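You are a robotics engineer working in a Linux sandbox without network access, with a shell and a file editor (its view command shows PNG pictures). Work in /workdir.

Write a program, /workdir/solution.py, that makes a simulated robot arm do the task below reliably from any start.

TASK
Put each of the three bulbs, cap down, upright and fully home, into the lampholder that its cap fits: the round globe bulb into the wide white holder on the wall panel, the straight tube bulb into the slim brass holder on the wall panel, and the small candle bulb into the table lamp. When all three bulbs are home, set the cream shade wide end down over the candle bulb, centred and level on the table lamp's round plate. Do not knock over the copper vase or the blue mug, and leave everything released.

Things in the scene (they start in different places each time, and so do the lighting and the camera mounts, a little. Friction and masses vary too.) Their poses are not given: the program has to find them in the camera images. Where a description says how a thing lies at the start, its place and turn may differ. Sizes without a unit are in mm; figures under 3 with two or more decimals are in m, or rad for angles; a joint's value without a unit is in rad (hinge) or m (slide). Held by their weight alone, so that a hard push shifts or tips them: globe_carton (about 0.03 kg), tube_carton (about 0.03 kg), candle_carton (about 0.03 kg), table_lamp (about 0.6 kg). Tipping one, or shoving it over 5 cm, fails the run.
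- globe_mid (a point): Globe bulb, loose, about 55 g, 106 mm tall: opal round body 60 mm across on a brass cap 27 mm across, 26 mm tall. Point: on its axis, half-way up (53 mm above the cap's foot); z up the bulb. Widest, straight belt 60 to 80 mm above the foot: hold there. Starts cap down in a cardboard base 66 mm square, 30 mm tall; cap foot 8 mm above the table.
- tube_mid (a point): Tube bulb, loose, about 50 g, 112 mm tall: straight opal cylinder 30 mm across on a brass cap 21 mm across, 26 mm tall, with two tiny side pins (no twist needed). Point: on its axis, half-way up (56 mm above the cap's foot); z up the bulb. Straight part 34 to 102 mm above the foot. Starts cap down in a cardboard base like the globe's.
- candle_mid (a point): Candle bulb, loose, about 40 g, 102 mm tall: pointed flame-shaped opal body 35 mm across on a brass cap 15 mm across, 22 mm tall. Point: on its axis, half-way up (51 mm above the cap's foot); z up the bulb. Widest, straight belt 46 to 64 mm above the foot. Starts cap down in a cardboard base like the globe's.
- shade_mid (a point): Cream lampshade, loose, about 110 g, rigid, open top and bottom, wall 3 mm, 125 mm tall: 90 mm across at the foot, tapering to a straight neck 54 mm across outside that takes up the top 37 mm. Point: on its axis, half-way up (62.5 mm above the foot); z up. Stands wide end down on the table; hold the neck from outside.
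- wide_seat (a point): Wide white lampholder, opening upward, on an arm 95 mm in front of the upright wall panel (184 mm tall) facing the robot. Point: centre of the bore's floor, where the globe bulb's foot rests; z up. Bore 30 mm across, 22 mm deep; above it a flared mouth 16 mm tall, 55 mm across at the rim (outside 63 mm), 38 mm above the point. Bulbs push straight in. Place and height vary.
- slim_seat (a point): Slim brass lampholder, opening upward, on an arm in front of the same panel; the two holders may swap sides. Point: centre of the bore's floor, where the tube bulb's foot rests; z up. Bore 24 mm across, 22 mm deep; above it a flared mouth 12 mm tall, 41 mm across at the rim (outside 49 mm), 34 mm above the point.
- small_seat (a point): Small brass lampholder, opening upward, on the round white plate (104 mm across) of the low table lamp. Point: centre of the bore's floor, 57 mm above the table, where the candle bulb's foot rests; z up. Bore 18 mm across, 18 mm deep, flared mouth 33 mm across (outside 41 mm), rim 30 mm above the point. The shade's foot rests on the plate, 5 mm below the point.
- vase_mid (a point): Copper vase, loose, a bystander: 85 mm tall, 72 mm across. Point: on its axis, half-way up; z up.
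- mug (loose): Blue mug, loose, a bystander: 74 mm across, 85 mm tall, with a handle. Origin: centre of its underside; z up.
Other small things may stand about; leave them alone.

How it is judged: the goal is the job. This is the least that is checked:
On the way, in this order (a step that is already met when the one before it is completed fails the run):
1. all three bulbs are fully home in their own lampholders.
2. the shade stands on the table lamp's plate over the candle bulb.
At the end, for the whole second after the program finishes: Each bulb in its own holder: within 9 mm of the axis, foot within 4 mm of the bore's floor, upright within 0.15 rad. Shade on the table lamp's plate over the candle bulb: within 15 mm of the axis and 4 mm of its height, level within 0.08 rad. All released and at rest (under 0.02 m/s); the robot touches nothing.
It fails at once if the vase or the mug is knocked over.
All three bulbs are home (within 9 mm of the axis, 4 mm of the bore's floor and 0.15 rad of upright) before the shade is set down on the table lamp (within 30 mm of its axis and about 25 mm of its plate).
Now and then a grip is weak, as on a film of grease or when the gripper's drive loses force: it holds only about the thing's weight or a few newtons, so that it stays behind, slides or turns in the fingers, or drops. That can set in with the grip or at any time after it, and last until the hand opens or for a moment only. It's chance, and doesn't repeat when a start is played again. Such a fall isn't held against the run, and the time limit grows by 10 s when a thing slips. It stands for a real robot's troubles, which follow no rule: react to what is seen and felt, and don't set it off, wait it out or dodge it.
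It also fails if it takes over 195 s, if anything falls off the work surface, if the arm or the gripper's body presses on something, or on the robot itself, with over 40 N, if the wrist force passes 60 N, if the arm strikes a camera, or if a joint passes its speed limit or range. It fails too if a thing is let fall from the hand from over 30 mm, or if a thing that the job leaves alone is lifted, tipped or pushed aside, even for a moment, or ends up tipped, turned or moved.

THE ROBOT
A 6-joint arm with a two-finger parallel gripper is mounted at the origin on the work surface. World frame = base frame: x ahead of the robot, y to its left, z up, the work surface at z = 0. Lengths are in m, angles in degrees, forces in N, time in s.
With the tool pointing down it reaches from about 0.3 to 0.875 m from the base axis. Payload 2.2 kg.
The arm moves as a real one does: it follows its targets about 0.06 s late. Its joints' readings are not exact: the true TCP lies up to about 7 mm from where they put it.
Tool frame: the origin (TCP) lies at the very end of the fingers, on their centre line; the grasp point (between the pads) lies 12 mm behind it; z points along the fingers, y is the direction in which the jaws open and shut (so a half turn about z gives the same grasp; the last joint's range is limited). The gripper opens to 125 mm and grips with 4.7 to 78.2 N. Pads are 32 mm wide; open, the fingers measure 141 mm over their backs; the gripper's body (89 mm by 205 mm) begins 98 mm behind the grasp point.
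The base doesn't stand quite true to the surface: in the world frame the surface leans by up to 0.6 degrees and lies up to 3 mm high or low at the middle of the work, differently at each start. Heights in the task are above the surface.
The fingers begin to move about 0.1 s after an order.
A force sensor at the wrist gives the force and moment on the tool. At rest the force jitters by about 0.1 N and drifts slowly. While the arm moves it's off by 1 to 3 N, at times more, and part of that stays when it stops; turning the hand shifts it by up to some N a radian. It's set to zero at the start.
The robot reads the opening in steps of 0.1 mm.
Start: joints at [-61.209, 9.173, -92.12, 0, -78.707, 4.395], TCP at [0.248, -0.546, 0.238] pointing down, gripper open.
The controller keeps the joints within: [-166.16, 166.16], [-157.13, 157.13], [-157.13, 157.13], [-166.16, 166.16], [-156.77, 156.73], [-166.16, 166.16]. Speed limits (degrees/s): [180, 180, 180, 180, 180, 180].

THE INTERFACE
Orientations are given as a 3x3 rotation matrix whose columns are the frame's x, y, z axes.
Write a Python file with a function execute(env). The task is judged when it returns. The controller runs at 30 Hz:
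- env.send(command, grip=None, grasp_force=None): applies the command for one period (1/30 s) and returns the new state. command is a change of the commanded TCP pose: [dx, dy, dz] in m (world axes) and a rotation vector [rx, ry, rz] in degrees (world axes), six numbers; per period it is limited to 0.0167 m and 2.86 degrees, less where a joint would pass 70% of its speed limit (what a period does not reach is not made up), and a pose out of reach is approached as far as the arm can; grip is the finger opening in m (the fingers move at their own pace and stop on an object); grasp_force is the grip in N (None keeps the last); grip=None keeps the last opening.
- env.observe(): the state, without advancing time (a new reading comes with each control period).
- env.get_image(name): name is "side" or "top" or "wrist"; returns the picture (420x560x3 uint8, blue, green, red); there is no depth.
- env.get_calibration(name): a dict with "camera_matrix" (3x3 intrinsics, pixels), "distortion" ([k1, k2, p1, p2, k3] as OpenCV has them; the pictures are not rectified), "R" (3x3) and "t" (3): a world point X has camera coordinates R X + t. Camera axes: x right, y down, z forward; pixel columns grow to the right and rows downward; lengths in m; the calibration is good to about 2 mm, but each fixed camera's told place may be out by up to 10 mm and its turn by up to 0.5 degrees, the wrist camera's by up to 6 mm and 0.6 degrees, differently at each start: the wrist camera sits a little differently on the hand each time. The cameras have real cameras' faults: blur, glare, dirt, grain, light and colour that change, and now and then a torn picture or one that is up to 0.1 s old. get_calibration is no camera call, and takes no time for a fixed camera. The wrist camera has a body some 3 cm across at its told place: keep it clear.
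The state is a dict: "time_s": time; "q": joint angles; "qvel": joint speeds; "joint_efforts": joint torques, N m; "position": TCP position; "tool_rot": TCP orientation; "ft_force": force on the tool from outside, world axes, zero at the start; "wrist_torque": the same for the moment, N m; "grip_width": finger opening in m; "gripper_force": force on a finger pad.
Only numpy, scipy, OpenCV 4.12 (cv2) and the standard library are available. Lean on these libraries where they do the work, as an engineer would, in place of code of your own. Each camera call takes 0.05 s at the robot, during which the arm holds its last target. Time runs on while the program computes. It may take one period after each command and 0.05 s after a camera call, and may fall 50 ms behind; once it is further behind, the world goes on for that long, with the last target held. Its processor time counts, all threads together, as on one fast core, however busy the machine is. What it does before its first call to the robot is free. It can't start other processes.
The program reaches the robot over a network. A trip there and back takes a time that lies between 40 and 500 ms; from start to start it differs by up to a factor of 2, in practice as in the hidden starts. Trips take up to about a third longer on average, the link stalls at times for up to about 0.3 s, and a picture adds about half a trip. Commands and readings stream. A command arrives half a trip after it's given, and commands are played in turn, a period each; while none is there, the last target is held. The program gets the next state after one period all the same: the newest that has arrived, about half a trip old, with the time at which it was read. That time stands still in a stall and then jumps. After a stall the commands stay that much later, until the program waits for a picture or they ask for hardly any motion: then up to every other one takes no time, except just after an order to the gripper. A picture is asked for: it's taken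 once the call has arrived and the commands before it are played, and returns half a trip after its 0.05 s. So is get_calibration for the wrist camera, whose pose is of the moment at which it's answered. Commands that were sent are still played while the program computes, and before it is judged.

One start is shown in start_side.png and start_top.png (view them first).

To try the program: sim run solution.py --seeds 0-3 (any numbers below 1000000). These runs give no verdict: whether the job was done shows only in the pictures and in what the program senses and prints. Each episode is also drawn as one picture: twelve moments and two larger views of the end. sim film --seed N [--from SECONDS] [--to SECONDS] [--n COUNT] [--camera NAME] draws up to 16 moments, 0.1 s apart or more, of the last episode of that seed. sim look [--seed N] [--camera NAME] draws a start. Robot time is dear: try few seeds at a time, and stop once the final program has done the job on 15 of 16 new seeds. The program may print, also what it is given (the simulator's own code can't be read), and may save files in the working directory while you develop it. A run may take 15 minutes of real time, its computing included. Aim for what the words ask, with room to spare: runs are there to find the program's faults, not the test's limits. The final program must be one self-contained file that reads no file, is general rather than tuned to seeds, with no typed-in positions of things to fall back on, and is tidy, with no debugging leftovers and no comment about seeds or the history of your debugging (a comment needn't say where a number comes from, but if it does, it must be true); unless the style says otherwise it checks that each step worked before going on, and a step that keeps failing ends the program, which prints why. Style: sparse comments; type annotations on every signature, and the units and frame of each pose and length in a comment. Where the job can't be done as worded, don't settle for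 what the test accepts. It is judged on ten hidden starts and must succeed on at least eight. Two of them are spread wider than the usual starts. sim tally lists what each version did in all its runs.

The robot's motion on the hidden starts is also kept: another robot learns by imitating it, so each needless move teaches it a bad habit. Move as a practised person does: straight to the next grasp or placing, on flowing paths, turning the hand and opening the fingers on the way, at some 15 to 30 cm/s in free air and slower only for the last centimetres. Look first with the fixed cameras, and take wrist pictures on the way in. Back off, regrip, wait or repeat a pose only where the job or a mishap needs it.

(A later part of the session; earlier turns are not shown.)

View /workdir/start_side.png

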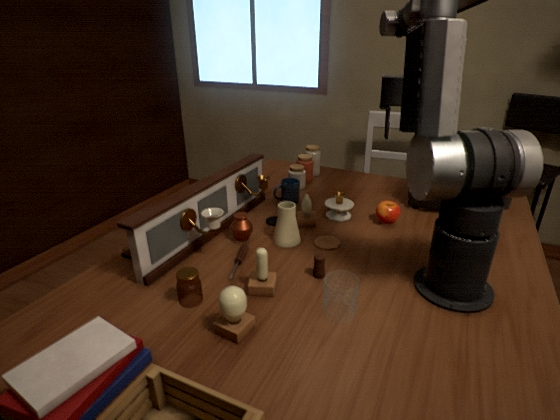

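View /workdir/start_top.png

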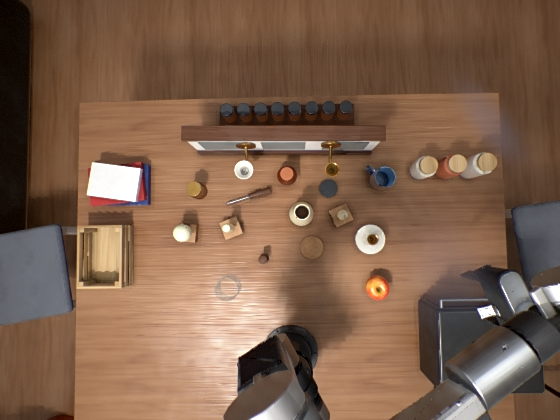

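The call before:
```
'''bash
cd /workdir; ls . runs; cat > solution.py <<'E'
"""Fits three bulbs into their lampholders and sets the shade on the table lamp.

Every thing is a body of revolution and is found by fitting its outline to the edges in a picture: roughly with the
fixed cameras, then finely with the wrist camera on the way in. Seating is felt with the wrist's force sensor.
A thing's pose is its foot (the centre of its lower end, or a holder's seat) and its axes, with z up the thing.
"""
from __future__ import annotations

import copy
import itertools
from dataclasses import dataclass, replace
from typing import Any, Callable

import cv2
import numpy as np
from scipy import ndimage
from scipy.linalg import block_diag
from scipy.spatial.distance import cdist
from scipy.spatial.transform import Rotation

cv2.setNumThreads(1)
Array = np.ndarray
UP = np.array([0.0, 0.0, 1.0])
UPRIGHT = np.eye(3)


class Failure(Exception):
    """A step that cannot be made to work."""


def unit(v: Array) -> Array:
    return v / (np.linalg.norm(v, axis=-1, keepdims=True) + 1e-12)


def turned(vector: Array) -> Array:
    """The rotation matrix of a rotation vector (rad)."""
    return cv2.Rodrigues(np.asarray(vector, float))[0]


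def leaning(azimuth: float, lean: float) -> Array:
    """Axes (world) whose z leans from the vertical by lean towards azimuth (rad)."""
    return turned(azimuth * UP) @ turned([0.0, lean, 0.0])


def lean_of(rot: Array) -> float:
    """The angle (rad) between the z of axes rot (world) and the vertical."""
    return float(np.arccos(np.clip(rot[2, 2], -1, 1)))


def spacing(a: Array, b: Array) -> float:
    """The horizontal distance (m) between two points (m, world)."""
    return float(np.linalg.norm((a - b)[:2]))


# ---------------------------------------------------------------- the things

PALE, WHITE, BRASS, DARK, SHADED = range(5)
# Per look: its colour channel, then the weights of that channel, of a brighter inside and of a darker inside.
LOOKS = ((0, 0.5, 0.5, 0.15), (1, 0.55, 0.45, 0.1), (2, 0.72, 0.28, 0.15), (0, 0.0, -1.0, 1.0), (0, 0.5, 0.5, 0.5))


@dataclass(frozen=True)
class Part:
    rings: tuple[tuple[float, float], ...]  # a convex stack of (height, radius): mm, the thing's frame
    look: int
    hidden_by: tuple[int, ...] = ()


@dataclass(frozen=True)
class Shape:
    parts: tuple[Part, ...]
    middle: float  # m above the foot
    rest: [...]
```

            if not any(inside(polygon, view.project(middle[None]), 0)[0] for polygon in others + view.blind):
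                found.append((Fit(scores[i, j], middle - form.middle * rot[:, 2], rot), form))
    best = [found[k] for k in np.argsort([-fit.score for fit, _ in found])[:12]]
    fits = [fit_thing([view], form, fit.foot, fit.rot, 0.008, LOOSE_SPREAD) for fit, form in best]
    return max(fits, key=by_score, default=Fit(0.0, np.zeros(3), UPRIGHT))


def skew(v: Array) -> Array:
    return np.cross(np.eye(3), v)


class Scene:
    """Linear least squares over named unknowns: the upright things' feet, the table and each picture's pose error."""

    def __init__(self) -> None:
        self.slots: dict[Any, Array] = {}
        self.info, self.pull = np.zeros((0, 0)), np.zeros(0)
        self.declare("table", np.zeros(3), np.array([0.004, 0.007, 0.007]))

    def declare(self, name: Any, mean: Array, spread: Array) -> None:
        self.slots[name] = len(self.pull) + np.arange(len(mean))
        self.info = block_diag(self.info, np.diag(spread ** -2.0))
        self.pull = np.append(self.pull, mean / spread ** 2)
        self.mean = np.linalg.solve(self.info, self.pull)

    def observe(self, terms: dict[Any, Array], values: Array) -> None:
        index, rows = np.concatenate([self.slots[name] for name in terms]), np.hstack(list(terms.values()))
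        self.info[np.ix_(index, index)] += rows.T @ rows
        self.pull[index] += rows.T @ values
        self.mean = np.linalg.solve(self.info, self.pull)

    def table(self, place: Array) -> float:
        """The table's height under a place (m, world)."""
        return float(self.mean[self.slots["table"]] @ [1.0, place[0] - 0.5, place[1]])

    def add_thing(self, name: str, foot: Array) -> None:
        """Starts afresh on a thing that stands near foot (m, world)."""
        self.declare(name, foot, np.array([0.015, 0.015, 0.012]))
        rest = SHAPES[name].rest
        if rest is not None:
            plane = np.array([[1.0, foot[0] - 0.5, foot[1]]])
            self.observe({name: UP[None] / 0.001, "table": -plane / 0.001}, np.array([rest / 0.001]))

    def add_view(self, view: View, shift: float, turn: float) -> None:
        """Takes in a picture whose camera may be out by shift (m) and turn (rad)."""
        self.declare(view, np.zeros(6), np.repeat([shift, turn], 3))

    def add_fit(self, name: str, view: View, fit: Fit) -> None:
        shift, turn, glow = np.split(fit.rows, [3, 6], axis=1)
        self.declare("misfit", np.zeros(4), view.glow * np.append(np.full(3, 0.6 * view.scale(fit.foot)), 1))
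        terms = {name: shift, view: np.c_[shift, turn - shift @ skew(fit.foot - view.eye)], "misfit": np.c_[shift, glow]}
        self.observe(terms, fit.misses + shift @ fit.foot)

    def foot(self, name: str) -> Array:
        """A thing's foot (m, world)."""
        return self.mean[self.slots[name]]

    def seen_from(self, name: str, view: View) -> tuple[Array, Array]:
        """Where a thing's foot lies going by this picture's pose, and the deviations of that (m, world)."""
        rows = np.zeros((3, len(self.pull)))
        rows[:, self.slots[name]] = np.eye(3)
        rows[:, self.slots[view]] = np.c_[np.eye(3), -skew(self.foot(name) - view.eye)]
        return rows @ self.mean, np.sqrt(np.diag(rows @ np.linalg.solve(self.info, rows.T)))

    def fit(self, name: str, view: View, shape: Shape) -> Fit:
        """Fits a shape where the named thing is expected in a picture."""
        foot, spread = self.seen_from(name, view)
        if not view.shows(shape, foot):
            return Fit(0.0, foot, UPRIGHT)
        reach = min(0.007 + 3 * (np.abs(view.rot[:2]) @ spread).max(), 0.032)
        return fit_thing([view], shape, foot, UPRIGHT, reach, np.append(spread + 0.002, np.full(3, 1e-4)))

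    def measure(self, name: str, view: View, least: float) -> bool:
        """Takes in a thing's fit if it scores at least that much, and no less than its twin's shape."""
        fit = self.fit(name, view, SHAPES[name])
        if fit.score < least or (name in TWIN and self.fit(name, view, SHAPES[TWIN[name]]).score > fit.score + 0.1):
            return False
        self.add_fit(name, view, fit)
        return True


# ---------------------------------------------------------------- the robot

RATE = 30.0  # Hz
CRUISE, APPROACH, ENTER, CREEP = 0.28, 0.16, 0.05, 0.013  # m/s
ACCELERATION = 0.8  # m/s^2
TURN_RATE = 1.3  # rad/s
PAD_DEPTH = 0.012  # m from the grasp point to the TCP
UPRIGHT_HAND = np.zeros(2)
SHOULDER, SIDESTEP, UPPER_ARM, FOREARM, HAND = 0.3388, 0.0459, 0.4041, 0.5443, 0.3927  # m, fitted to the readings


def hand(attitude: Array) -> Array:
    """Tool axes (world) for an attitude (rad): the heading of the camera's side, and the fingers' tilt towards it."""
    return leaning(attitude[0], -attitude[1]) @ np.diag([1.0, -1.0, -1.0])


def joint_margin(tcp: Array, attitude: Array) -> float:
    """How far (rad) a TCP pose (m, world) keeps the arm from its joints' limits and from a straight wrist."""
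    rot = hand(attitude)
    wrist = tcp - HAND * rot[:, 2]
    radius = np.hypot(*wrist[:2])
    if radius < 0.26:
        return -1.0
    out, up = np.sqrt(radius ** 2 - SIDESTEP ** 2), wrist[2] - SHOULDER
    span = np.hypot(out, up)
    if span > 0.97 * (UPPER_ARM + FOREARM):
        return -1.0
    pitch = np.arctan2(out, up) + np.arccos((FOREARM ** 2 + span ** 2 - UPPER_ARM ** 2) / (2 * FOREARM * span))
    forearm = leaning(np.arctan2(wrist[1], wrist[0]) + np.arcsin(SIDESTEP / radius), pitch)
    q4, bend, q6 = Rotation.from_matrix(forearm.T @ rot * [-1, -1, 1]).as_euler("ZYZ")
    return float(min(2.4 - abs(q4), 2.75 - abs(q6), bend - 0.45, 2.3 - bend))


def box(xs: tuple[float, float], ys: tuple[float, float], zs: tuple[float, float]) -> Array:
    """Points about 2 cm apart that fill a box with those bounds (m, any frame)."""
    ticks = [np.linspace(low, high, 2 + int((high - low) / 0.025)) for low, high in (xs, ys, zs)]
    return np.stack(np.meshgrid(*ticks), -1).reshape(-1, 3)


# m, tool frame: the gripper's body, the wrist camera and the wrist.
HAND_BODY = np.vstack([box((-0.0445, 0.0445), (-0.1025, 0.1025), (-0.2, -0.11)),
                       box((0.045, 0.088), (-0.022, 0.022), (-0.23, -0.185)),
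                       box((-0.06, 0.06), (-0.06, 0.06), (-0.42, -0.25))])


def rounded(points: list[Array], speeds: list[float], radius: float) -> tuple[Array, Array]:
    """A polyline (m, world) densely sampled with its corners rounded over radius (m), and its speed limits (m/s)."""
    path, limits = [points[0][None]], [np.array(speeds[:1])]
    for k in range(1, len(points)):
        a, b, c = points[k - 1], points[k], points[min(k + 1, len(points) - 1)]
        cut = min(radius, 0.5 * np.linalg.norm(b - a), 0.5 * np.linalg.norm(c - b))
        entry, leave = b + cut * unit(a - b), b + cut * unit(c - b)
        line = np.linspace(path[-1][-1], entry, 4 + int(np.linalg.norm(entry - path[-1][-1]) / 0.001))[1:]
        t = np.linspace(0, 1, 3 + int(cut / 0.0005))[1:, None]
        path += [line, (1 - t) ** 2 * entry + 2 * t * (1 - t) * b + t ** 2 * leave]
        limits += [np.full(len(line), speeds[k - 1]),
                   np.where(t[:, 0] < 0.5, speeds[k - 1], speeds[min(k, len(speeds) - 1)])]
    dense, limit = np.vstack(path), np.concatenate(limits)
    keep = np.append(True, np.linalg.norm(np.diff(dense, axis=0), axis=1) > 1e-6)
    return dense[keep], limit[keep]


def timed(path: Array, limit: Array) -> tuple[Array, Array]:
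    """One position per period along a path (m, world) with speed limits (m/s), from rest to rest,
    and the share of the way done."""
    steps = np.diff(path, axis=0)
    lengths = np.linalg.norm(steps, axis=1)
    bend = np.linalg.norm(np.diff(unit(steps), axis=0), axis=1) / lengths[1:]
    squared = np.minimum(limit ** 2, np.r_[0, 1.5 * ACCELERATION / (bend + 1e-6), 0])
    run = np.append(0, np.cumsum(lengths))
    gain = 2 * ACCELERATION * run
    squared = np.minimum(np.minimum.accumulate(squared - gain) + gain,
                         np.minimum.accumulate((squared + gain)[::-1])[::-1] - gain)
    speed = np.sqrt(np.maximum(squared, 1e-10))
    clock = np.append(0, np.cumsum(2 * lengths / (speed[1:] + speed[:-1])))
    done = np.interp(np.arange(-3, clock[-1] * RATE + 4) / RATE, clock, run)
    done = np.convolve(done, np.full(4, 0.25), "valid")[1:]
    return np.stack([np.interp(done, run, axis) for axis in path.T], 1), done / run[-1]


class Arm:
    """Keeps the newest state and the commanded TCP position (m, world), axes, attitude (rad) and opening (m)."""

    def __init__(self, env: Any) -> None:
        self.env, self.state = env, env.observe()
        self.position, self.rot = self.state["position"].copy(), self.state["tool_rot"].copy()
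        self.attitude = np.array([np.arctan2(self.rot[1, 0], self.rot[0, 0]), 0.0])
        self.opening = float(self.state["grip_width"])

    def step(self, position: Array, rot: Array) -> None:
        """Commands a TCP pose (m, world) for one period."""
        turn = Rotation.from_matrix(rot @ self.rot.T).as_rotvec(degrees=True)
        self.state = self.env.send(np.append(position - self.position, turn), self.opening, GRIP_FORCE)
        self.position, self.rot = position, rot

    def hold(self, seconds: float) -> None:
        for _ in range(round(seconds * RATE)):
            self.step(self.position, self.rot)

    def grip(self, opening: float, seconds: float) -> None:
        """Moves the fingers evenly to an opening (m)."""
        for self.opening in np.linspace(self.opening, opening, round(seconds * RATE) + 1)[1:].tolist():
            self.step(self.position, self.rot)

    def follow(self, points: list[Array], speeds: list[float], attitude: Array | None = None,
               opening: float | None = None, during: tuple[float, float] = (0.0, 1.0),
               stop: Callable[[dict], bool] | None = None, radius: float = 0.04) -> bool:
        """Moves the TCP through points (m, world) at speeds (m/s), rounding corners over radius (m), and takes up
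        an attitude (rad) and an opening (m) during that share of the way. False if stop ended the move."""
        path, limit = rounded([self.position] + points, speeds, radius)
        if len(path) < 3:
            return True
        first = np.append(self.attitude, self.opening)
        change = np.append(self.attitude if attitude is None else attitude, opening or self.opening) - first
        askew = Rotation.from_matrix(self.rot @ hand(self.attitude).T).as_rotvec()
        turn = np.hypot(change[0], 1.7 * change[1]) + np.linalg.norm(askew)
        length = np.linalg.norm(np.diff(path, axis=0), axis=1).sum() * (during[1] - during[0])
        positions, done = timed(path, np.minimum(limit, TURN_RATE * length / (1.5 * turn + 1e-9)))
        share = np.clip((done - during[0]) / (during[1] - during[0]), 0, 1)
        plan = np.c_[positions, share * share * (3 - 2 * share)]
        index, pace, stopped, last = -1.0, 1.0, False, len(plan) - 1
        while index < last and pace > 0:
            index = min(index + pace, last)
            here, ahead = plan[int(index)], plan[min(int(index) + 1, last)] - plan[int(index)]
            *position, now = here + index % 1 * ahead
            self.attitude, self.opening = first[:2] + now * change[:2], float(first[2] + now * change[2])
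            self.step(np.array(position), turned((1 - now) * askew) @ hand(self.attitude))
            stopped = stopped or (stop is not None and stop(self.state))
            if stopped:
                pace -= 1.5 * ACCELERATION / RATE ** 2 / (np.linalg.norm(ahead[:3]) + 1e-9)
        return not stopped

    def picture(self) -> Array:
        """A wrist picture with the arm at rest; the pose read is then taken to be the pose commanded."""
        self.hold(0.1)
        image = self.env.get_image("wrist")
        self.state = self.env.observe()
        if np.abs(self.state["qvel"]).max() < 2.0:
            self.position, self.rot = self.state["position"].copy(), self.state["tool_rot"].copy()
        return image


def rectified(image: Array, lens: dict) -> Array:
    return cv2.undistort(image, lens["camera_matrix"], lens["distortion"])


# The ends of a finger's edges as the wrist camera sees them: m, tool frame, y from the pad's face.
FINGER_EDGES = np.array([((-0.011, 0.0, -0.0012), (0.011, 0.0, -0.0012)), ((-0.016, 0.0, -0.04), (-0.016, 0.0, -0.004)),
                         ((0.0154, 0.0065, -0.004), (0.0154, 0.0103, -0.07))])
FINGER = np.array([[x, y, z] for x in (-0.016, 0.016) for y, z in ((0, 0), (0.007, 0), (0, -0.1), (0.013, -0.1))])
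PALM = box((-0.05, 0.0185), (-0.1, 0.1), (-0.111, -0.11))  # m, tool frame: what the gripper's body hides
MOUNT_SPREAD = np.repeat([0.0035, 0.006], 3)  # m and rad


class WristCamera:
    """The wrist camera's mount (m, tool frame), corrected by where it sees the fingers."""

    def __init__(self, arm: Arm) -> None:
        self.arm, self.lens = arm, arm.env.get_calibration("wrist")
        state = arm.env.observe()
        self.rot = self.lens["R"] @ state["tool_rot"]
        self.eye = state["tool_rot"].T @ (-self.lens["R"].T @ self.lens["t"] - state["position"])
        self.info, self.pull = np.diag(np.append(MOUNT_SPREAD, 0.5) ** -2.0), np.zeros(7)

    def look(self, empty: bool) -> View:
        """A picture in the tool frame, blind where the hand is; an empty hand also serves to correct the mount."""
        view = View(rectified(self.arm.picture(), self.lens), self.lens["camera_matrix"], self.rot, self.eye, 2.0, 0.5)
        aside = np.array([0.0, self.arm.state["grip_width"] / 2, 0.0])
        if empty:
            self.calibrate(view, aside)
        error = np.linalg.solve(self.info, self.pull)
        back = turned(-error[3:6])
        view = view.moved(-back @ error[:3], back)
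        view.blind = [view.hull(points) for points in (FINGER + aside, (FINGER + aside) * [1, -1, 1], PALM)]
        return view

    def calibrate(self, view: View, aside: Array) -> None:
        """Fits the fingers, whose pads' faces lie at plus and minus aside (m, tool frame)."""
        def contour(_: View, origin: Array, rot: Array) -> Outline:
            sides = np.repeat([-1, 1], len(FINGER_EDGES))[:, None]
            ends = origin + np.vstack([(FINGER_EDGES + aside) * [1, side, 1] for side in (-1, 1)]) @ rot.T
            points = np.linspace(ends[:, 0], ends[:, 1], 14, axis=1).reshape(-1, 3)
            normals = sides * unit(view.project(ends[:, 1]) - view.project(ends[:, 0]))[:, ::-1] * [1, -1]
            return Outline(points, np.repeat(normals, 14, axis=0), np.full(len(points), DARK), np.ones(len(points)))

        origin, shifts = np.zeros(3), pixel_grid(15)
        shift = shifts[np.argmax(match(view, contour(view, origin, UPRIGHT), shifts))]
        fit = fit_edges([view], contour, origin, UPRIGHT, MOUNT_SPREAD, view.scale(-0.025 * UP) * shift @ view.rot[:2])
        if fit.score > 0.3:
            error = np.append(fit.foot, Rotation.from_matrix(fit.rot).as_rotvec())
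            self.info += fit.rows.T @ fit.rows
            self.pull += fit.rows.T @ (fit.misses + fit.rows[:, :6] @ error)


class Touch:
    """Feels the hand being pushed up by over force (N) in two readings running, and notes the TCP's height
    (m, world) at the first of them."""

    def __init__(self, state: dict, force: float) -> None:
        self.level = state["ft_force"][2] + force
        self.first: dict | None = None
        self.height: float | None = None

    def __call__(self, state: dict) -> bool:
        if state["ft_force"][2] < self.level:
            self.first = None
        elif self.first is None:
            self.first = state
        elif state["time_s"] > self.first["time_s"]:
            self.height = float(self.first["position"][2])
            return True
        return False


# ---------------------------------------------------------------- the job

GRIP_FORCE = 10.0  # N
GAP = 0.028  # m by which the fingers open wider than a load
CLUTTER = 0.095  # m above the table that small bystanders may reach
MARGIN = 0.03  # m kept above things in passing
SEEN, CLEARLY = 0.3, 0.45  # scores of a thing where it is expected, and where it is not
TRIES = 5


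@dataclass
class Grasp:
    """A load in the hand: its foot (m, tool frame), and the hand's tilt (rad) that holds it upright."""
    name: str
    foot: Array
    tilt: float
    exact: bool
    width: float | None = None  # m, as first felt
    last: dict | None = None
    slipped: bool = False

    def tcp(self, foot: Array, heading: float) -> Array:
        """The TCP that holds the load upright at foot (m, world) with the hand at that heading (rad)."""
        return foot - hand(np.array([heading, self.tilt])) @ self.foot

    def empty(self, state: dict) -> bool:
        return state["grip_width"] < 0.55 * LOADS[self.name].width

    def mistaken(self) -> bool:
        return self.width is not None and abs(self.width - LOADS[self.name].width) > 0.0028

    def changed(self, state: dict) -> bool:
        """Follows the fingers' readings; True if the load is gone, is not the one meant or has just begun to slide."""
        width, last = state["grip_width"], self.last
        if last is None or state["time_s"] > last["time_s"]:
            self.last = state
            if self.width is None and last and state["gripper_force"] > 1.0 and abs(width - last["grip_width"]) < 3e-4:
                self.width = width
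        if self.width is not None and not self.slipped and width < self.width - 0.002:
            self.slipped = True
            return True
        return self.empty(state) or self.mistaken()


class Job:
    def __init__(self, env: Any) -> None:
        self.arm = Arm(env)
        self.fixed = [self.fixed_view(name, say) for name, say in (("top", 1.0), ("side", 0.7))]
        self.camera, self.scene = WristCamera(self.arm), Scene()
        self.home: dict[str, Array] = {}  # feet: m, world
        self.astray: dict[str, Array] = {}  # where each was last had: m, world
        self.held: Grasp | None = None
        found = find_holders(self.fixed)
        self.front = min(fit.foot[0] for fit in found.values()) - 0.03  # m, world x
        found = find_standing(self.fixed, list(SHAPES), self.front, []) | found
        for view in self.fixed:
            self.scene.add_view(view, 0.006, 0.005)
        for name, fit in found.items():
            self.scene.add_thing(name, fit.foot)
            for view in self.fixed:
                self.scene.measure(name, view, 0.38)

    def fixed_view(self, name: str, say: float) -> View:
        lens = self.arm.env.get_calibration(name)
        image = rectified(self.arm.env.get_image(name), lens)
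        return View(image, lens["camera_matrix"], lens["R"], -lens["R"].T @ lens["t"], say, 1.5)

    def untouched(self) -> list[str]:
        moved = [*self.home, *self.astray, *(LOADS[name].holder for name in self.home), self.held and self.held.name]
        return [name for name in SHAPES if name not in moved]

    def standing(self) -> dict[str, Array]:
        """The feet (m, world) of the loads that stand in known places."""
        return {name: self.scene.foot(name) for name in self.untouched() if name in LOADS} | self.home

    # ---- getting about

    def obstacles(self, but: str = "") -> tuple[Array, Array]:
        """The tall things as columns: their top centres (m, world) and radii (m)."""
        wide, slim = self.scene.foot("wide"), self.scene.foot("slim")
        along = unit((wide - slim) * [1, 1, 0]) * np.sign(wide[1] - slim[1])
        panel = (wide + slim) / 2 * [1, 1, 0] + 0.112 * np.cross(along, UP) + 0.188 * UP
        columns = [(panel + s * along, 0.03) for s in np.arange(-0.4, 0.41, 0.025)]
        columns += [(wide + 0.038 * UP, 0.032), (slim + 0.034 * UP, 0.025), (self.scene.foot("lamp") - 0.005 * UP, 0.052)]
        columns += [(foot + LOADS[name].height * UP, min(LOADS[name].radius, 0.038))
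                    for name, foot in self.standing().items() if name != but]
        return np.array([top for top, _ in columns]), np.array([radius for _, radius in columns])

    def clearance(self, name: str, tcp: Array, attitude: Array, opening: float) -> float:
        """The room (m) round the hand at a TCP pose (m, world; rad) and opening (m), the named load aside."""
        finger = box((-0.016, 0.016), (opening / 2, opening / 2 + 0.009), (-0.1, 0.0))
        points = tcp + np.vstack([HAND_BODY, finger, finger * [1, -1, 1]]) @ hand(attitude).T
        tops, radii = self.obstacles(name)
        room = np.maximum(cdist(points[:, :2], tops[:, :2]) - radii, points[:, 2:] - tops[:, 2]).min()
        return float(min(room, points[:len(HAND_BODY), 2].min() - self.scene.table(tcp) - CLUTTER + 0.008))

    def route(self, goal: Array, hang: float, radius: float) -> list[Array]:
        """Waypoints in an arc over things to goal or above it (m, world), for fingers and a load that reach
        hang (m) below the TCP and radius (m) round it."""
        line = np.linspace(self.arm.position, goal, 41)
        tops, radii = self.obstacles()
        gaps = cdist(line[:, :2], tops[:, :2]) - radii
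        need = np.max([np.where(gaps < radius + 0.012, tops[:, 2] + hang, 0).max(axis=1),
                       np.where(gaps < 0.11, tops[:, 2] - 0.11, 0).max(axis=1),
                       [self.scene.table(point) + CLUTTER + hang for point in line]], axis=0)
        line[:, 2] = np.maximum(line[:, 2], need + MARGIN)
        arc = [0]
        while arc[-1] < len(line) - 1:
            k = arc[-1]
            rise = (line[k + 1:, 2] - line[k, 2]) / np.arange(1, len(line) - k)
            arc.append(k + 1 + int(np.nonzero(rise >= rise.max() - 3e-4)[0][-1]))
        return list(line[arc if line[0, 2] > self.arm.position[2] + 0.002 else arc[1:]])

    def travel(self, goal: Array, attitude: Array, opening: float | None = None) -> bool:
        """Goes in an arc to goal or above it (m, world), taking up an attitude (rad) and an opening (m) once clear.
        False if the load's grasp changed on the way."""
        arm, held = self.arm, self.held
        hang, radius = 0.0, arm.opening / 2 + 0.012
        if held:
            load = LOADS[held.name]
            hang, radius = np.linalg.norm(held.foot) + 0.03 * held.slipped, max(load.radius, load.width / 2 + 0.012)
            if abs(held.tilt - arm.attitude[1]) > 0.2:
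                hang, radius = hang + 0.02, hang + 0.02
        elif opening:
            radius = max(radius, opening / 2 + 0.012)
        points = self.route(goal, hang, radius)
        steps = np.diff([arm.position] + points, axis=0)
        rise = steps[0, 2] if np.hypot(*steps[0, :2]) < 1e-6 else 0.0
        clear = np.clip(0.8 * rise / (np.linalg.norm(steps, axis=1).sum() + 1e-6), 0.0, 0.8)
        return arm.follow(points, [CRUISE] * len(points), attitude, opening, (clear, 1.0), held and held.changed)

    # ---- looking

    def look(self, but: str = "") -> View:
        """A wrist picture (world frame); the load in the hand and the untouched things but one are measured in it."""
        view = self.camera.look(self.held is None)
        if self.held and not self.held.empty(self.arm.state):
            self.check_grasp(view)
        view = view.moved(self.arm.state["position"], self.arm.state["tool_rot"])
        self.scene.add_view(view, 0.0012, 0.003)
        for name in self.untouched():
            if name != but:
                self.scene.measure(name, view, 0.5)
        return view

    def check_grasp(self, view: View) -> None:
        """Sees, in a picture in the tool frame, whether the load has slid or turned in the fingers."""
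        held = self.held
        shape, reach = SHAPES[held.name], LOADS[held.name].grasp
        shape = replace(shape, parts=tuple(replace(p, look=SHADED) if p.look == PALE else p for p in shape.parts))

        def contour(_: View, centre: Array, axes: Array) -> Outline:
            return outline_of(view, shape, centre - reach * axes[:, 2], axes, 64)

        rot = hand(np.array([0.0, held.tilt])).T
        centre = held.foot + reach * rot[:, 2]
        firm, loose = np.array([[1.2, 0.8, 1.5, 5, 10, 1], [5, 0.8, 5, 5, 60, 1]]) / 1000
        fit = fit_edges([view], contour, centre, rot, firm)
        if fit.score < 0.6 or held.slipped or not held.exact:
            shifts, trials = np.c_[np.zeros(25), np.arange(-12, 13)], []
            for turn, slide in itertools.product(np.radians(np.arange(-42, 43, 7)), np.arange(-0.007, 0.05, 0.007)):
                axes = turned([0.0, turn, 0.0]) @ rot
                place = centre - slide * axes[:, 2]
                scores = match(view, view.visible(outline_of(view, shape, place - reach * axes[:, 2], axes, 32)), shifts)
                place = place + view.scale(place) * shifts[np.argmax(scores)] @ view.rot[:2]
                trials.append(Fit(scores.max() - 0.25 * abs(turn) - 2 * abs(slide), place, axes))
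            trials = sorted(trials, key=by_score)[-4:] + [fit]
            moved = max((fit_edges([view], contour, t.foot, t.rot, loose) for t in trials), key=by_score)
            if moved.score > max(CLEARLY, fit.score + (0.15 if held.exact and not held.slipped else 0.0)):
                fit = moved
                held.foot = (fit.foot - reach * fit.rot[:, 2]) * [1, 0, 1]
                held.tilt, held.exact = float(np.arctan2(fit.rot[0, 2], -fit.rot[2, 2])), False
        view.blind.append(silhouette(view, shape, fit.foot - reach * fit.rot[:, 2], fit.rot))

    def lookouts(self, near: Array) -> list[Array]:
        """TCP positions from which the wrist camera overlooks the table, the nearest to near first (m, world)."""
        spots = [np.array([x, y, 0.33]) for x in (self.front - 0.2, self.front - 0.05) for y in (-0.3, 0.0, 0.3)]
        order = [np.array([np.clip(near[0] - 0.01, 0.38, self.front), np.clip(near[1], -0.4, 0.4), 0.33])]
        while spots:
            nearest = spots.pop(int(np.argmin([spacing(spot, order[-1]) for spot in spots])))
            if spacing(nearest, order[0]) > 0.12:
                order.append(nearest)
        return order

    def survey_again(self, name: str) -> None:
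        """Searches with the wrist camera for an untouched thing that is not where the fixed cameras put it."""
        others = [self.scene.foot(n) for n in SHAPES if n not in (name, TWIN.get(name)) and n in self.untouched()]
        others += list(self.home.values())
        for spot in self.lookouts(self.scene.foot(name)):
            if not self.travel(spot, UPRIGHT_HAND):
                return
            views = [self.look(name).halved()]
            found = (holder_candidates(views, name, others) if name in BORES
                     else candidates(views, SHAPES[name], SEARCH_X[SEARCH_X < self.front], others))
            if name in TWIN and TWIN[name] in self.untouched():
                found = [fit for fit in found if spacing(fit.foot, self.scene.foot(TWIN[name])) > APART]
            if found and found[0].score > CLEARLY:
                self.scene.add_thing(name, found[0].foot)
                return
        raise Failure(f"the {name} is nowhere to be seen")

    def seat(self, name: str) -> Array:
        """Where a load's foot belongs (m, world)."""
        return self.scene.foot(LOADS[name].holder) + LOADS[name].seat * UP

    def is_home(self, name: str, fit: Fit) -> bool:
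        off = fit.foot + SHAPES[name].middle * (fit.rot[:, 2] - UP) - self.seat(name)
        tilt, slack = (0.07, 0.011) if name == "shade" else (0.2, 0.014)
        return lean_of(fit.rot) < tilt and np.hypot(*off[:2]) < slack and abs(off[2]) < 0.012

    def track_down(self, name: str) -> Fit:
        """Finds a load that was dropped, left behind or let go in doubt, and ends with the hand above it."""
        load, near = LOADS[name], self.astray[name]
        anchors = [self.scene.foot(name), self.seat(name)]
        for anchor in anchors:
            if spacing(anchor, near) < 0.04:
                self.travel(anchor + (load.height + 0.035) * UP, UPRIGHT_HAND, load.width + GAP)
                fit = find_leaning(self.look(), name, anchor)
                if fit.score > CLEARLY and lean_of(fit.rot) < 0.2:
                    return fit
        for spot in self.lookouts(near):
            self.travel(spot, UPRIGHT_HAND, 0.125)
            view = self.look()
            others = [silhouette(view, SHAPES[n], foot) for n, foot in self.standing().items()]
            others += [silhouette(view, SHAPES[n], self.scene.foot(n)) for n in ("lamp", *BORES)]
            fit = max([find_fallen(view, name, self.scene.table(spot), others)]
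                      + [find_leaning(view, name, anchor) for anchor in anchors], key=by_score)
            if fit.score < CLEARLY:
                continue
            shape = loose_shape(name) if lean_of(fit.rot) > 1.1 else SHAPES[name]
            middle = fit.foot + shape.middle * fit.rot[:, 2]
            heading = self.plan_grasp(name, fit)[1][0]
            self.travel(middle + 0.11 * UP, np.array([heading, 0.0]), load.width + GAP)
            close = self.look()
            fit = fit_thing([close], shape, fit.foot, fit.rot, 0.025, LOOSE_SPREAD)
            both = fit_thing([close, view], shape, fit.foot, fit.rot, 0.003, LOOSE_SPREAD)
            if fit.score > SEEN + 0.1:
                return both if both.score > fit.score - 0.2 else fit
        raise Failure(f"the {name} fell and is nowhere to be seen")

    # ---- picking up

    def plan_grasp(self, name: str, fit: Fit) -> tuple[Array, Array, float]:
        """The TCP (m, world) and attitude (rad) to take a load at that pose with, and the hand's tilt (rad) that
        then holds it upright."""
        load, lean, axis = LOADS[name], lean_of(fit.rot), fit.rot[:, 2]
        if lean < 0.12:
            options = [(heading, 0.0, 0.0) for heading in np.radians([0, 20, -20, 45, -45, 70, -70, 90, -90, 120, -120])]
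        else:
            azimuth = np.arctan2(axis[1], axis[0])
            options = [(heading, side * tilt, side * (tilt - lean))
                       for tilt in np.linspace(min(lean, 0.75), 0, 7) for side in (-1, 1)
                       for heading in azimuth + (side + 1) * np.pi / 2 + 2 * np.pi * np.arange(-1, 2)
                       if abs(heading - np.arctan2(fit.foot[1], fit.foot[0])) < np.pi]
        plans = []
        for heading, tilt, upright in options:
            attitude = np.array([heading, tilt])
            fingers = hand(attitude)[:, 2]
            tcp = fit.foot + load.grasp * axis + PAD_DEPTH * fingers
            floor = max(self.scene.table(tcp), tcp[2] - load.width / 2 + 0.008) + 0.003 + 0.016 * abs(np.sin(tilt))
            tcp += fingers * min(0.0, (tcp[2] - floor) / -fingers[2]) * (lean > 0.8)
            if min(joint_margin(tcp, attitude), joint_margin(tcp + 0.15 * UP, attitude * [1, 0])) > 0:
                room = self.clearance(name, tcp, attitude, load.width + 0.6 * GAP)
                plans.append((min(room, 0.008), (tcp, attitude, upright)))
        rooms = [room for room, _ in plans]
        if max(rooms, default=-1) < -0.008:
            raise Failure(f"there is no room to take hold of the {name}")
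        return plans[int(np.argmax(rooms))][1]

    def swap_twins(self) -> None:
        """The tube and the candle were taken for each other."""
        tube, candle = self.scene.foot("tube"), self.scene.foot("candle")
        self.scene.add_thing("tube", candle)
        self.scene.add_thing("candle", tube)

    def sight(self, name: str) -> tuple[str, Fit] | None:
        """Goes over an untouched load and measures it: its name, which may prove to be its twin's, and its pose."""
        load, foot = LOADS[name], self.scene.foot(name)
        heading = self.plan_grasp(name, Fit(1.0, foot, UPRIGHT))[1][0]
        self.travel(foot + (load.height + 0.035) * UP, np.array([heading, 0.0]), load.width + GAP)
        for _ in range(2):
            view = self.look(name)
            fit = self.scene.fit(name, view, SHAPES[name])
            if name in TWIN and TWIN[name] in self.untouched():
                other = self.scene.fit(name, view, SHAPES[TWIN[name]])
                if other.score > max(fit.score + 0.1, SEEN):
                    self.swap_twins()
                    name, fit = TWIN[name], other
            if fit.score > SEEN:
                self.scene.add_fit(name, view, fit)
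                return name, Fit(fit.score, self.scene.seen_from(name, view)[0], UPRIGHT)
        self.survey_again(name)
        return None

    def take(self, name: str, fit: Fit) -> None:
        """From above a load at that pose, goes down and closes the fingers on it."""
        arm, load = self.arm, LOADS[name]
        tcp, attitude, upright = self.plan_grasp(name, fit)
        rot, standing = hand(attitude), lean_of(fit.rot) < 0.12
        above = tcp - rot[:, 2] * (load.height - load.grasp + 0.025 if standing else 0.09)
        if standing and abs(attitude[0] - arm.attitude[0]) < 0.05:
            arm.follow([above, tcp], [APPROACH + 0.04, APPROACH], attitude, during=(0.0, 0.4))
        else:
            arm.follow([above], [APPROACH], attitude, load.width + 0.6 * GAP)
            touch = Touch(arm.state, 4.0)
            if not arm.follow([tcp - 0.04 * rot[:, 2], tcp], [0.1, 2 * CREEP], stop=touch):
                arm.follow([arm.state["position"] - 0.002 * rot[:, 2]], [ENTER])
                if touch.height > tcp[2] + 0.006:
                    arm.follow([above], [APPROACH])
                    self.astray[name] = fit.foot
                    return
        arm.grip(0.45 * load.width, 0.27)
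        arm.hold(0.17)
        self.astray.pop(name, None)
        foot = rot.T @ (fit.foot - arm.position) * [1, 0, 1]
        self.held = Grasp(name, foot, upright, standing)

    # ---- putting home

    def plan_heading(self, held: Grasp) -> float:
        """The hand's heading (rad) for putting a load home."""
        if abs(held.tilt) < 0.3:
            return 0.0
        arm, seat = self.arm, self.seat(held.name)
        start, plans = np.append(arm.position[:2], 0.24), []
        for heading in np.radians(np.arange(-200, 201, 10)):
            attitude, tcp = np.array([heading, held.tilt]), held.tcp(seat, heading)
            above = tcp + (LOADS[held.name].mouth + 0.06) * UP
            way = zip(np.linspace(start, above, 14), np.linspace(arm.attitude, attitude, 14))
            margin = min(joint_margin(tcp, attitude), *itertools.starmap(joint_margin, way))
            if margin > 0:
                room = self.clearance(held.name, tcp, attitude, LOADS[held.name].width + GAP)
                worth = 40 * min(room, 0.02) + min(margin, 0.4) - 0.1 * abs(heading - arm.attitude[0])
                plans += [(worth, heading)] * (room > -0.005)
        if not plans:
            raise Failure(f"the {held.name} cannot be brought upright over its holder")
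        return float(max(plans)[1])

    def let_go(self, home: bool) -> None:
        """Opens the fingers, easing off any push; a load that is not known to be home is to be looked for."""
        arm, held = self.arm, self.held
        foot = arm.state["position"] + arm.rot @ held.foot
        arm.opening, self.held = LOADS[held.name].width + GAP, None
        arm.step(arm.position, arm.rot)
        arm.follow([arm.position + UP * np.clip(arm.state["position"][2] - arm.position[2], 0.001, 0.006)], [ENTER])
        arm.hold(0.1)
        (self.home if home else self.astray)[held.name] = foot

    def lose(self) -> None:
        print(f"The {self.held.name} slipped out of the fingers.")
        self.astray[self.held.name], self.held = self.arm.state["position"], None

    def carry(self) -> View | None:
        """Carries the load to just short of its holder and looks at both. None if it is no longer in the hand."""
        arm, held, source = self.arm, self.held, self.arm.position
        while True:
            load, seat, heading = LOADS[held.name], self.scene.foot(LOADS[held.name].holder), self.plan_heading(held)
            ahead = turned(heading * UP)[:, 0] * (0.0 if held.name == "shade" else 0.8)
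            short = 0.07 * unit(unit((seat - source) * [1, 1, 0]) + ahead) * (abs(held.tilt) < 0.3)
            goal = held.tcp(seat + (load.mouth + MARGIN + 0.025 * held.slipped) * UP - short, heading)
            if self.travel(goal, np.array([heading, held.tilt])):
                view = self.look(load.holder)
                if not held.changed(arm.state):
                    return view
            if held.slipped:
                arm.hold(0.2)
            if held.empty(arm.state):
                self.lose()
                return None
            if held.mistaken():
                twin = TWIN.get(held.name)
                if held.exact and twin in self.untouched() and abs(held.width - LOADS[twin].width) < 0.002:
                    self.swap_twins()
                    held.name, held.exact = twin, False
                else:
                    arm.follow([np.append(source[:2], arm.position[2]), source], [APPROACH, ENTER])
                    self.let_go(False)
                    return None

    def lower(self, seat: Array) -> bool:
        """Lowers the load until it is felt to rest on seat (m, world), and lets go.
        False if it struck something on the way in and is still held."""
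        arm, held = self.arm, self.held
        load, heading = LOADS[held.name], arm.attitude[0]
        home = held.tcp(seat, heading)
        mouth = home + (load.mouth - load.seat) * UP
        over = np.append(home[:2], max(mouth[2] + 0.02, min(arm.position[2], mouth[2] + 0.04)))
        touch = Touch(arm.state, 3.5)

        def stop(state: dict) -> bool:
            return held.empty(state) or (state["position"][2] < mouth[2] + 0.012 and touch(state))

        end = home - 0.016 * UP
        arm.follow([over, home + 0.036 * UP, home + 0.006 * UP, end], [APPROACH + 0.04, 0.12, ENTER, CREEP],
                   np.array([heading, held.tilt]), during=(0.0, 0.3), stop=stop, radius=0.025)
        sure = touch.height is not None and touch.height < home[2] + 0.009
        if not sure:
            arm.hold(0.5)
            if held.empty(arm.state):
                self.lose()
                return True
            deepest = 0.022 if held.name == "shade" else load.mouth - 0.007
            if touch.height is not None and arm.state["ft_force"][2] < touch.level - 1.5:
                arm.follow([end], [1.5 * CREEP], stop=touch)
            elif touch.height is not None and touch.height > home[2] + deepest:
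                held.exact = False
                arm.follow([over], [APPROACH])
                return False
        held.changed(arm.state)
        self.let_go(sure and held.exact and not held.slipped and arm.state["gripper_force"] > 0.7 * GRIP_FORCE)
        return True

    def put_home(self) -> None:
        for _ in range(TRIES):
            view = self.carry()
            if view is None:
                return
            name = self.held.name
            holder = LOADS[name].holder
            if name == "shade":
                seat = self.seat(name)
            elif self.scene.measure(holder, view, SEEN) or self.scene.measure(holder, view := self.look(holder), SEEN):
                seat = self.scene.seen_from(holder, view)[0]
            else:
                self.survey_again(holder)
                continue
            if self.lower(seat):
                return
        raise Failure(f"the {self.held.name} will not go into its place")

    # ---- the whole

    def next_load(self) -> str | None:
        def length(order: tuple[str, ...]) -> float:
            stops = [self.arm.position, *(p for n in order for p in (self.scene.foot(n), self.seat(n))),
                     self.scene.foot("shade")]
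            return sum(map(spacing, stops, stops[1:]))

        bulbs = [name for name in BULBS if name not in self.home]
        if self.astray or bulbs:
            return next(iter(self.astray), None) or min(itertools.permutations(bulbs), key=length)[0]
        return None if "shade" in self.home else "shade"

    def run(self) -> None:
        tries = dict.fromkeys(LOADS, 0)
        while name := self.next_load():
            tries[name] += 1
            if tries[name] > TRIES:
                raise Failure(f"the {name} is not home after {TRIES} tries")
            if name in self.astray:
                fit = self.track_down(name)
                if self.is_home(name, fit):
                    del self.astray[name]
                    self.home[name] = self.seat(name)
                    continue
            elif sighted := self.sight(name):
                name, fit = sighted
            else:
                continue
            self.take(name, fit)
            if self.held:
                self.put_home()
        clear = self.home["shade"][2] + LOADS["shade"].height + MARGIN
        if self.arm.position[2] < clear:
            self.arm.follow([np.append(self.arm.position[:2], clear)], [APPROACH + 0.04])


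def execute(env: Any) -> None:
    try:
        Job(env).run()
        print("Done: three bulbs home, shade on the lamp.")
    except Failure as failure:
        print(f"Stopped: {failure}.")
E
cat > harness.py <<'E'


import pickle, time as _t, traceback
LOG = dict(notes=[], ticks=[], pics=[], cal={})
class Rec:
    def __init__(s, env): s.env = env; s.P = np.zeros(3)
    def send(s, c, g=None, f=None):
        st = s.env.send(c, g, f); s.P = s.P + np.asarray(c)[:3]; LOG['ticks'].append((s.P, g, st)); return st
    def observe(s): return s.env.observe()
    def get_image(s, n):
        im = s.env.get_image(n); LOG['pics'].append((n, im, s.env.observe(), len(LOG['ticks']))); return im
    def get_calibration(s, n):
        c = s.env.get_calibration(n); LOG['cal'][n] = (c, s.env.observe()); return c
def fs(x):
    if isinstance(x, Fit): return '%s lean %.1f az %.0f score %.2f' % ((x.foot * 1000).round(1), np.degrees(lean_of(x.rot)), np.degrees(np.arctan2(x.rot[1,2],x.rot[0,2])), x.score)
    return str(x)
def note(tag, x, pts=None):
    t = LOG['ticks'][-1][2]['time_s'] if LOG['ticks'] else 0
    LOG['notes'].append((t, len(LOG['ticks']), len(LOG['pics']) - 1, tag, fs(x), pts))
def after(cls, name):
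    def deco(f):
        g = getattr(cls, name) if cls else globals()[name]
        def w(*a, **k):
            r = g(*a, **k); f(r, *a, **k); return r
        setattr(cls, name, w) if cls else globals().__setitem__(name, w)
    return deco
def pts_of(view, shape, fit): return view.project(view.visible(outline_of(view, shape, fit.foot, fit.rot, 40)).points)
@after(Scene, 'add_fit')
def _(r, s, name, view, fit):
    if view.say == 2: note('also ' + name, fit, pts_of(view, SHAPES[name], fit))
@after(Job, '__init__')
def _(r, s, env): note('survey', {n: (s.scene.foot(n)*1000).round().tolist() for n in SHAPES})
@after(Job, 'check_grasp')
def _(r, s, view): note('held', (s.held.name, (s.held.foot*1000).round(1), round(np.degrees(s.held.tilt),1), s.held.exact, s.held.slipped, s.held.width), view.blind[-1][:,0])
@after(Job, 'sight')
def _(r, s, name): note('sight ' + name, r and (r[0], fs(r[1])))
@after(Job, 'track_down')
def _(r, s, name): note('tracked ' + name, r)
@after(Job, 'survey_again')
def _(r, s, name): note('resurvey ' + name, s.scene.foot(name))
@after(None, 'find_fallen')
def _(r, view, name, *a): note('fallen', r, pts_of(view, loose_shape(name), r) if r.score else None)
@after(None, 'find_leaning')
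def _(r, view, name, *a): note('leaning', r, pts_of(view, SHAPES[name], r) if r.score else None)
@after(Job, 'take')
def _(r, s, name, fit): note('take ' + name, (s.held and ((s.held.foot*1000).round(1), round(np.degrees(s.held.tilt))), np.degrees(s.arm.attitude).round()))
_T = Touch.__init__
def _ti(s, *a): _T(s, *a); LOG['_t'] = s
Touch.__init__ = _ti
_low = Job.lower
def _lower(s, seat):
    h = s.held; home = h.tcp(seat, s.arm.attitude[0]); k = len(LOG['ticks']); r = _low(s, seat); t = LOG['_t']
    T = [x[2] for x in LOG['ticks'][k:]]; pre = [x for x in T if t.height and t.height + .0015 < x['position'][2] < t.height + .012]
    lat = (np.mean([x['wrist_torque'][:2] for x in pre], 0) - T[0]['wrist_torque'][:2]).round(2) if pre else None
    note('LOWER ' + h.name, 'seat %s contact %s lat %s att %s -> %s home %s' % ((seat*1000).round(1), t.height and round((t.height - home[2])*1000, 1), lat, np.degrees(s.arm.attitude).round(), r, h.name in s.home)); return r
Job.lower = _lower
_execute = execute
def execute(env):
    try: _execute(Rec(env))
    finally:
        LOG.pop('_t', None)
        n = '%08d' % (abs(LOG['cal']['top'][0]['t'].sum()) * 1e7 % 1e8)
        pickle.dump(LOG, open('runs/r_%s.pkl' % n, 'wb')); print('ID', n)
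E
sed -i 's/cat vis.py survey.py task.py harness.py/cat solution.py harness.py/' go.sh
mkdir -p old; cp runs/s*.pkl old/
cat > t5.py <<'E'
from common import *
from solution import *
import time,sys
class Env:
    def __init__(s,d): s.d=d
    def observe(s): return s.d['s1']
    def get_image(s,n): return s.d[n]
    def get_calibration(s,n): return s.d[n+'_cal'] if n!='wrist' else CAL
CAL=pickle.load(open('data/m3.pkl','rb'))['cal']
tiles=[]
for s in range(32):
    d=load(s); t=time.process_time(); j=Job(Env(d)); t=time.process_time()-t; E=j.scene
    print(s,'%.2f'%t,' '.join('%s %s'%(n[:2],(E.foot(n)*1000).round().astype(int)[:2 if SHAPES[n].rest is not None else 3]) for n in SHAPES))
    row=[]
    for v,(y,x) in zip(j.fixed,((115,150),(150,130))):
        z=cv2.resize(v.image[y:y+190,x:x+280],None,fx=1.5,fy=1.5)
        for n,col in zip(SHAPES,[(255,0,0),(0,160,0),(255,0,255),(0,0,255),(255,255,0),(0,0,0),(0,255,0)]):
            for q in v.project(outline_of(v,SHAPES[n],E.seen_from(n,v)[0],count=16).points): cv2.circle(z,tuple(((q-[x,y]+.5)*1.5-.5).round().astype(int)),1,col,-1)
        cv2.putText(z,str(s),(5,15),0,.6,(0,0,0),2); row.append(z)
    tiles.append(np.hstack(row))
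for k in range(3):
    T=tiles[k*12:k*12+12]; cv2.imwrite(f'm{k}.png',np.vstack([np.hstack(T[i:i+2]) for i in range(0,len(T),2)]))
E
export OMP_NUM_THREADS=1 OPENBLAS_NUM_THREADS=1; python3 t5.py
```

```text
.:
common.py
data
dev.py
go.sh
harness.py
last.log
lib.py
looks
m0.png
m1.png
m2.png
pics
probe.log
probe.py
probe2.py
runs
show.py
start_side.png
start_top.png
survey.py
t1.py
t2.py
t3.py
t4.py
t5.py
t6.py
task.py
ticks.py
vis.py
w0.png
w1.png
w2.png

runs:
s0.pkl
s1.pkl
s2.pkl
s3.pkl
0 1.83 la [542 391] sh [ 478 -182] gl [499 213] tu [471  57] ca [ 466 -314] wi [656 133 121] sl [ 671 -131  112]
1 1.35 la [472 159] sh [ 423 -217] gl [ 472 -370] tu [512  29] ca [406 402] wi [ 666 -143  124] sl [668  99 126]
2 1.03 la [ 418 -399] sh [497 370] gl [ 539 -193] tu [451 122] ca [474 -49] wi [679  69 132] sl [ 684 -195  106]
3 1.00 la [ 454 -218] sh [522 190] gl [447  19] tu [ 424 -363] ca [480 363] wi [656  90 132] sl [ 664 -129  121]
4 0.98 la [503 367] sh [ 508 -387] gl [ 416 -147] tu [411 142] ca [427 -27] wi [628 145 123] sl [ 628 -141  105]
5 1.01 la [468  56] sh [440 175] gl [476 389] tu [ 449 -177] ca [ 469 -311] wi [663  94 120] sl [ 660 -199  109]
6 1.01 la [ 454 -390] sh [477 -60] gl [450 305] tu [ 546 -200] ca [484 187] wi [674 -93 116] sl [682 128 127]
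7 1.00 la [ 415 -204] sh [544 321] gl [ 484 -366] tu [479  40] ca [407 194] wi [678 102 117] sl [ 668 -106  108]
8 0.79 la [ 435 -177] sh [460 -39] gl [435 297] tu [ 418 -393] ca [506 179] wi [ 611 -122  124] sl [598 187 119]
9 0.95 la [425 368] sh [480 239] gl [ 506 -332] tu [ 463 -180] ca [459 -16] wi [ 656 -178  112] sl [648  79 115]
10 0.98 la [ 437 -140] sh [396 390] gl [485  23] tu [471 164] ca [ 486 -365] wi [ 636 -194  127] sl [649 104 117]
11 0.99 la [ 428 -390] sh [431 208] gl [ 589 -318] tu [534  54] ca [456 349] wi [632  79 117] sl [ 640 -110  132]
12 0.96 la [425 361] sh [ 465 -147] gl [ 404 -357] tu [402 184] ca [438  34] wi [641  84 115] sl [ 644 -145  125]
13 0.96 la [ 475 -293] sh [478  56] gl [421 334] tu [ 492 -174] ca [454 170] wi [646 -87 124] sl [652 211 110]
14 0.99 la [ 429 -163] sh [470 169] gl [476  -1] tu [450 297] ca [ 471 -312] wi [651  96 114] sl [ 644 -158  127]
15 0.96 la [ 482 -185] sh [511 133] gl [ 441 -358] tu [425 354] ca [439  24] wi [ 617 -146  120] sl [627 135 115]
16 0.96 la [ 475 -173] sh [420  59] gl [ 435 -412] tu [503 332] ca [429 183] wi [ 656 -219  122] sl [653  50 132]
17 0.90 la [385 200] sh [ 474 -187] gl [ 488 -376] tu [461 293] ca [493  18] wi [625 130 124] sl [621 -98 107]
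18 1.01 la [421 -29] sh [ 406 -354] gl [498 212] tu [435 324] ca [ 435 -165] wi [635  89 110] sl [ 641 -117  108]
19 0.99 la [ 473 -166] sh [490 -19] gl [434 323] tu [ 452 -371] ca [507 185] wi [661  44 135] sl [ 673 -184  113]
20 0.94 la [430 293] sh [ 445 -150] gl [ 443 -354] tu [456 133] ca [511  -1] wi [616 153 122] sl [ 607 -121  119]
21 0.86 la [398 391] sh [488 -98] gl [447  45] tu [470 211] ca [ 459 -299] wi [672  98 104] sl [ 660 -127  140]
22 0.99 la [ 441 -121] sh [420  18] gl [ 493 -319] tu [418 140] ca [493 335] wi [ 666 -150  119] sl [679  99 107]
23 1.00 la [ 497 -345] sh [471 136] gl [509  -7] tu [ 452 -159] ca [493 283] wi [678 141 119] sl [ 681 -124  118]
24 0.83 la [462   8] sh [389 382] gl [452 177] tu [ 522 -116] ca [ 430 -325] wi [630 196 116] sl [622 -65 123]
25 0.91 la [ 469 -209] sh [408 296] gl [454 162] tu [446 -61] ca [ 443 -407] wi [ 661 -173  117] sl [672  59 129]
26 1.03 la [501 402] sh [517 -10] gl [ 467 -152] tu [ 466 -344] ca [453 159] wi [652 126 108] sl [ 653 -121  122]
27 0.93 la [ 471 -383] sh [528 148] gl [478  14] tu [ 544 -164] ca [525 272] wi [665 -76 107] sl [665 177 117]
28 1.02 la [469 382] sh [ 493 -364] gl [ 464 -167] tu [490 190] ca [512  -7] wi [ 649 -135  132] sl [631 124 131]
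29 1.03 la [484 225] sh [491 367] gl [ 464 -287] tu [ 429 -162] ca [441 -55] wi [622 -51 100] sl [627 153 116]
30 1.00 la [472 315] sh [ 413 -338] gl [470 171] tu [507 -19] ca [ 438 -176] wi [ 659 -117  131] sl [669 103 116]
31 0.93 la [458 155] sh [506 -34] gl [456 298] tu [ 518 -348] ca [ 451 -148] wi [601 193 112] sl [ 608 -114  133]
```

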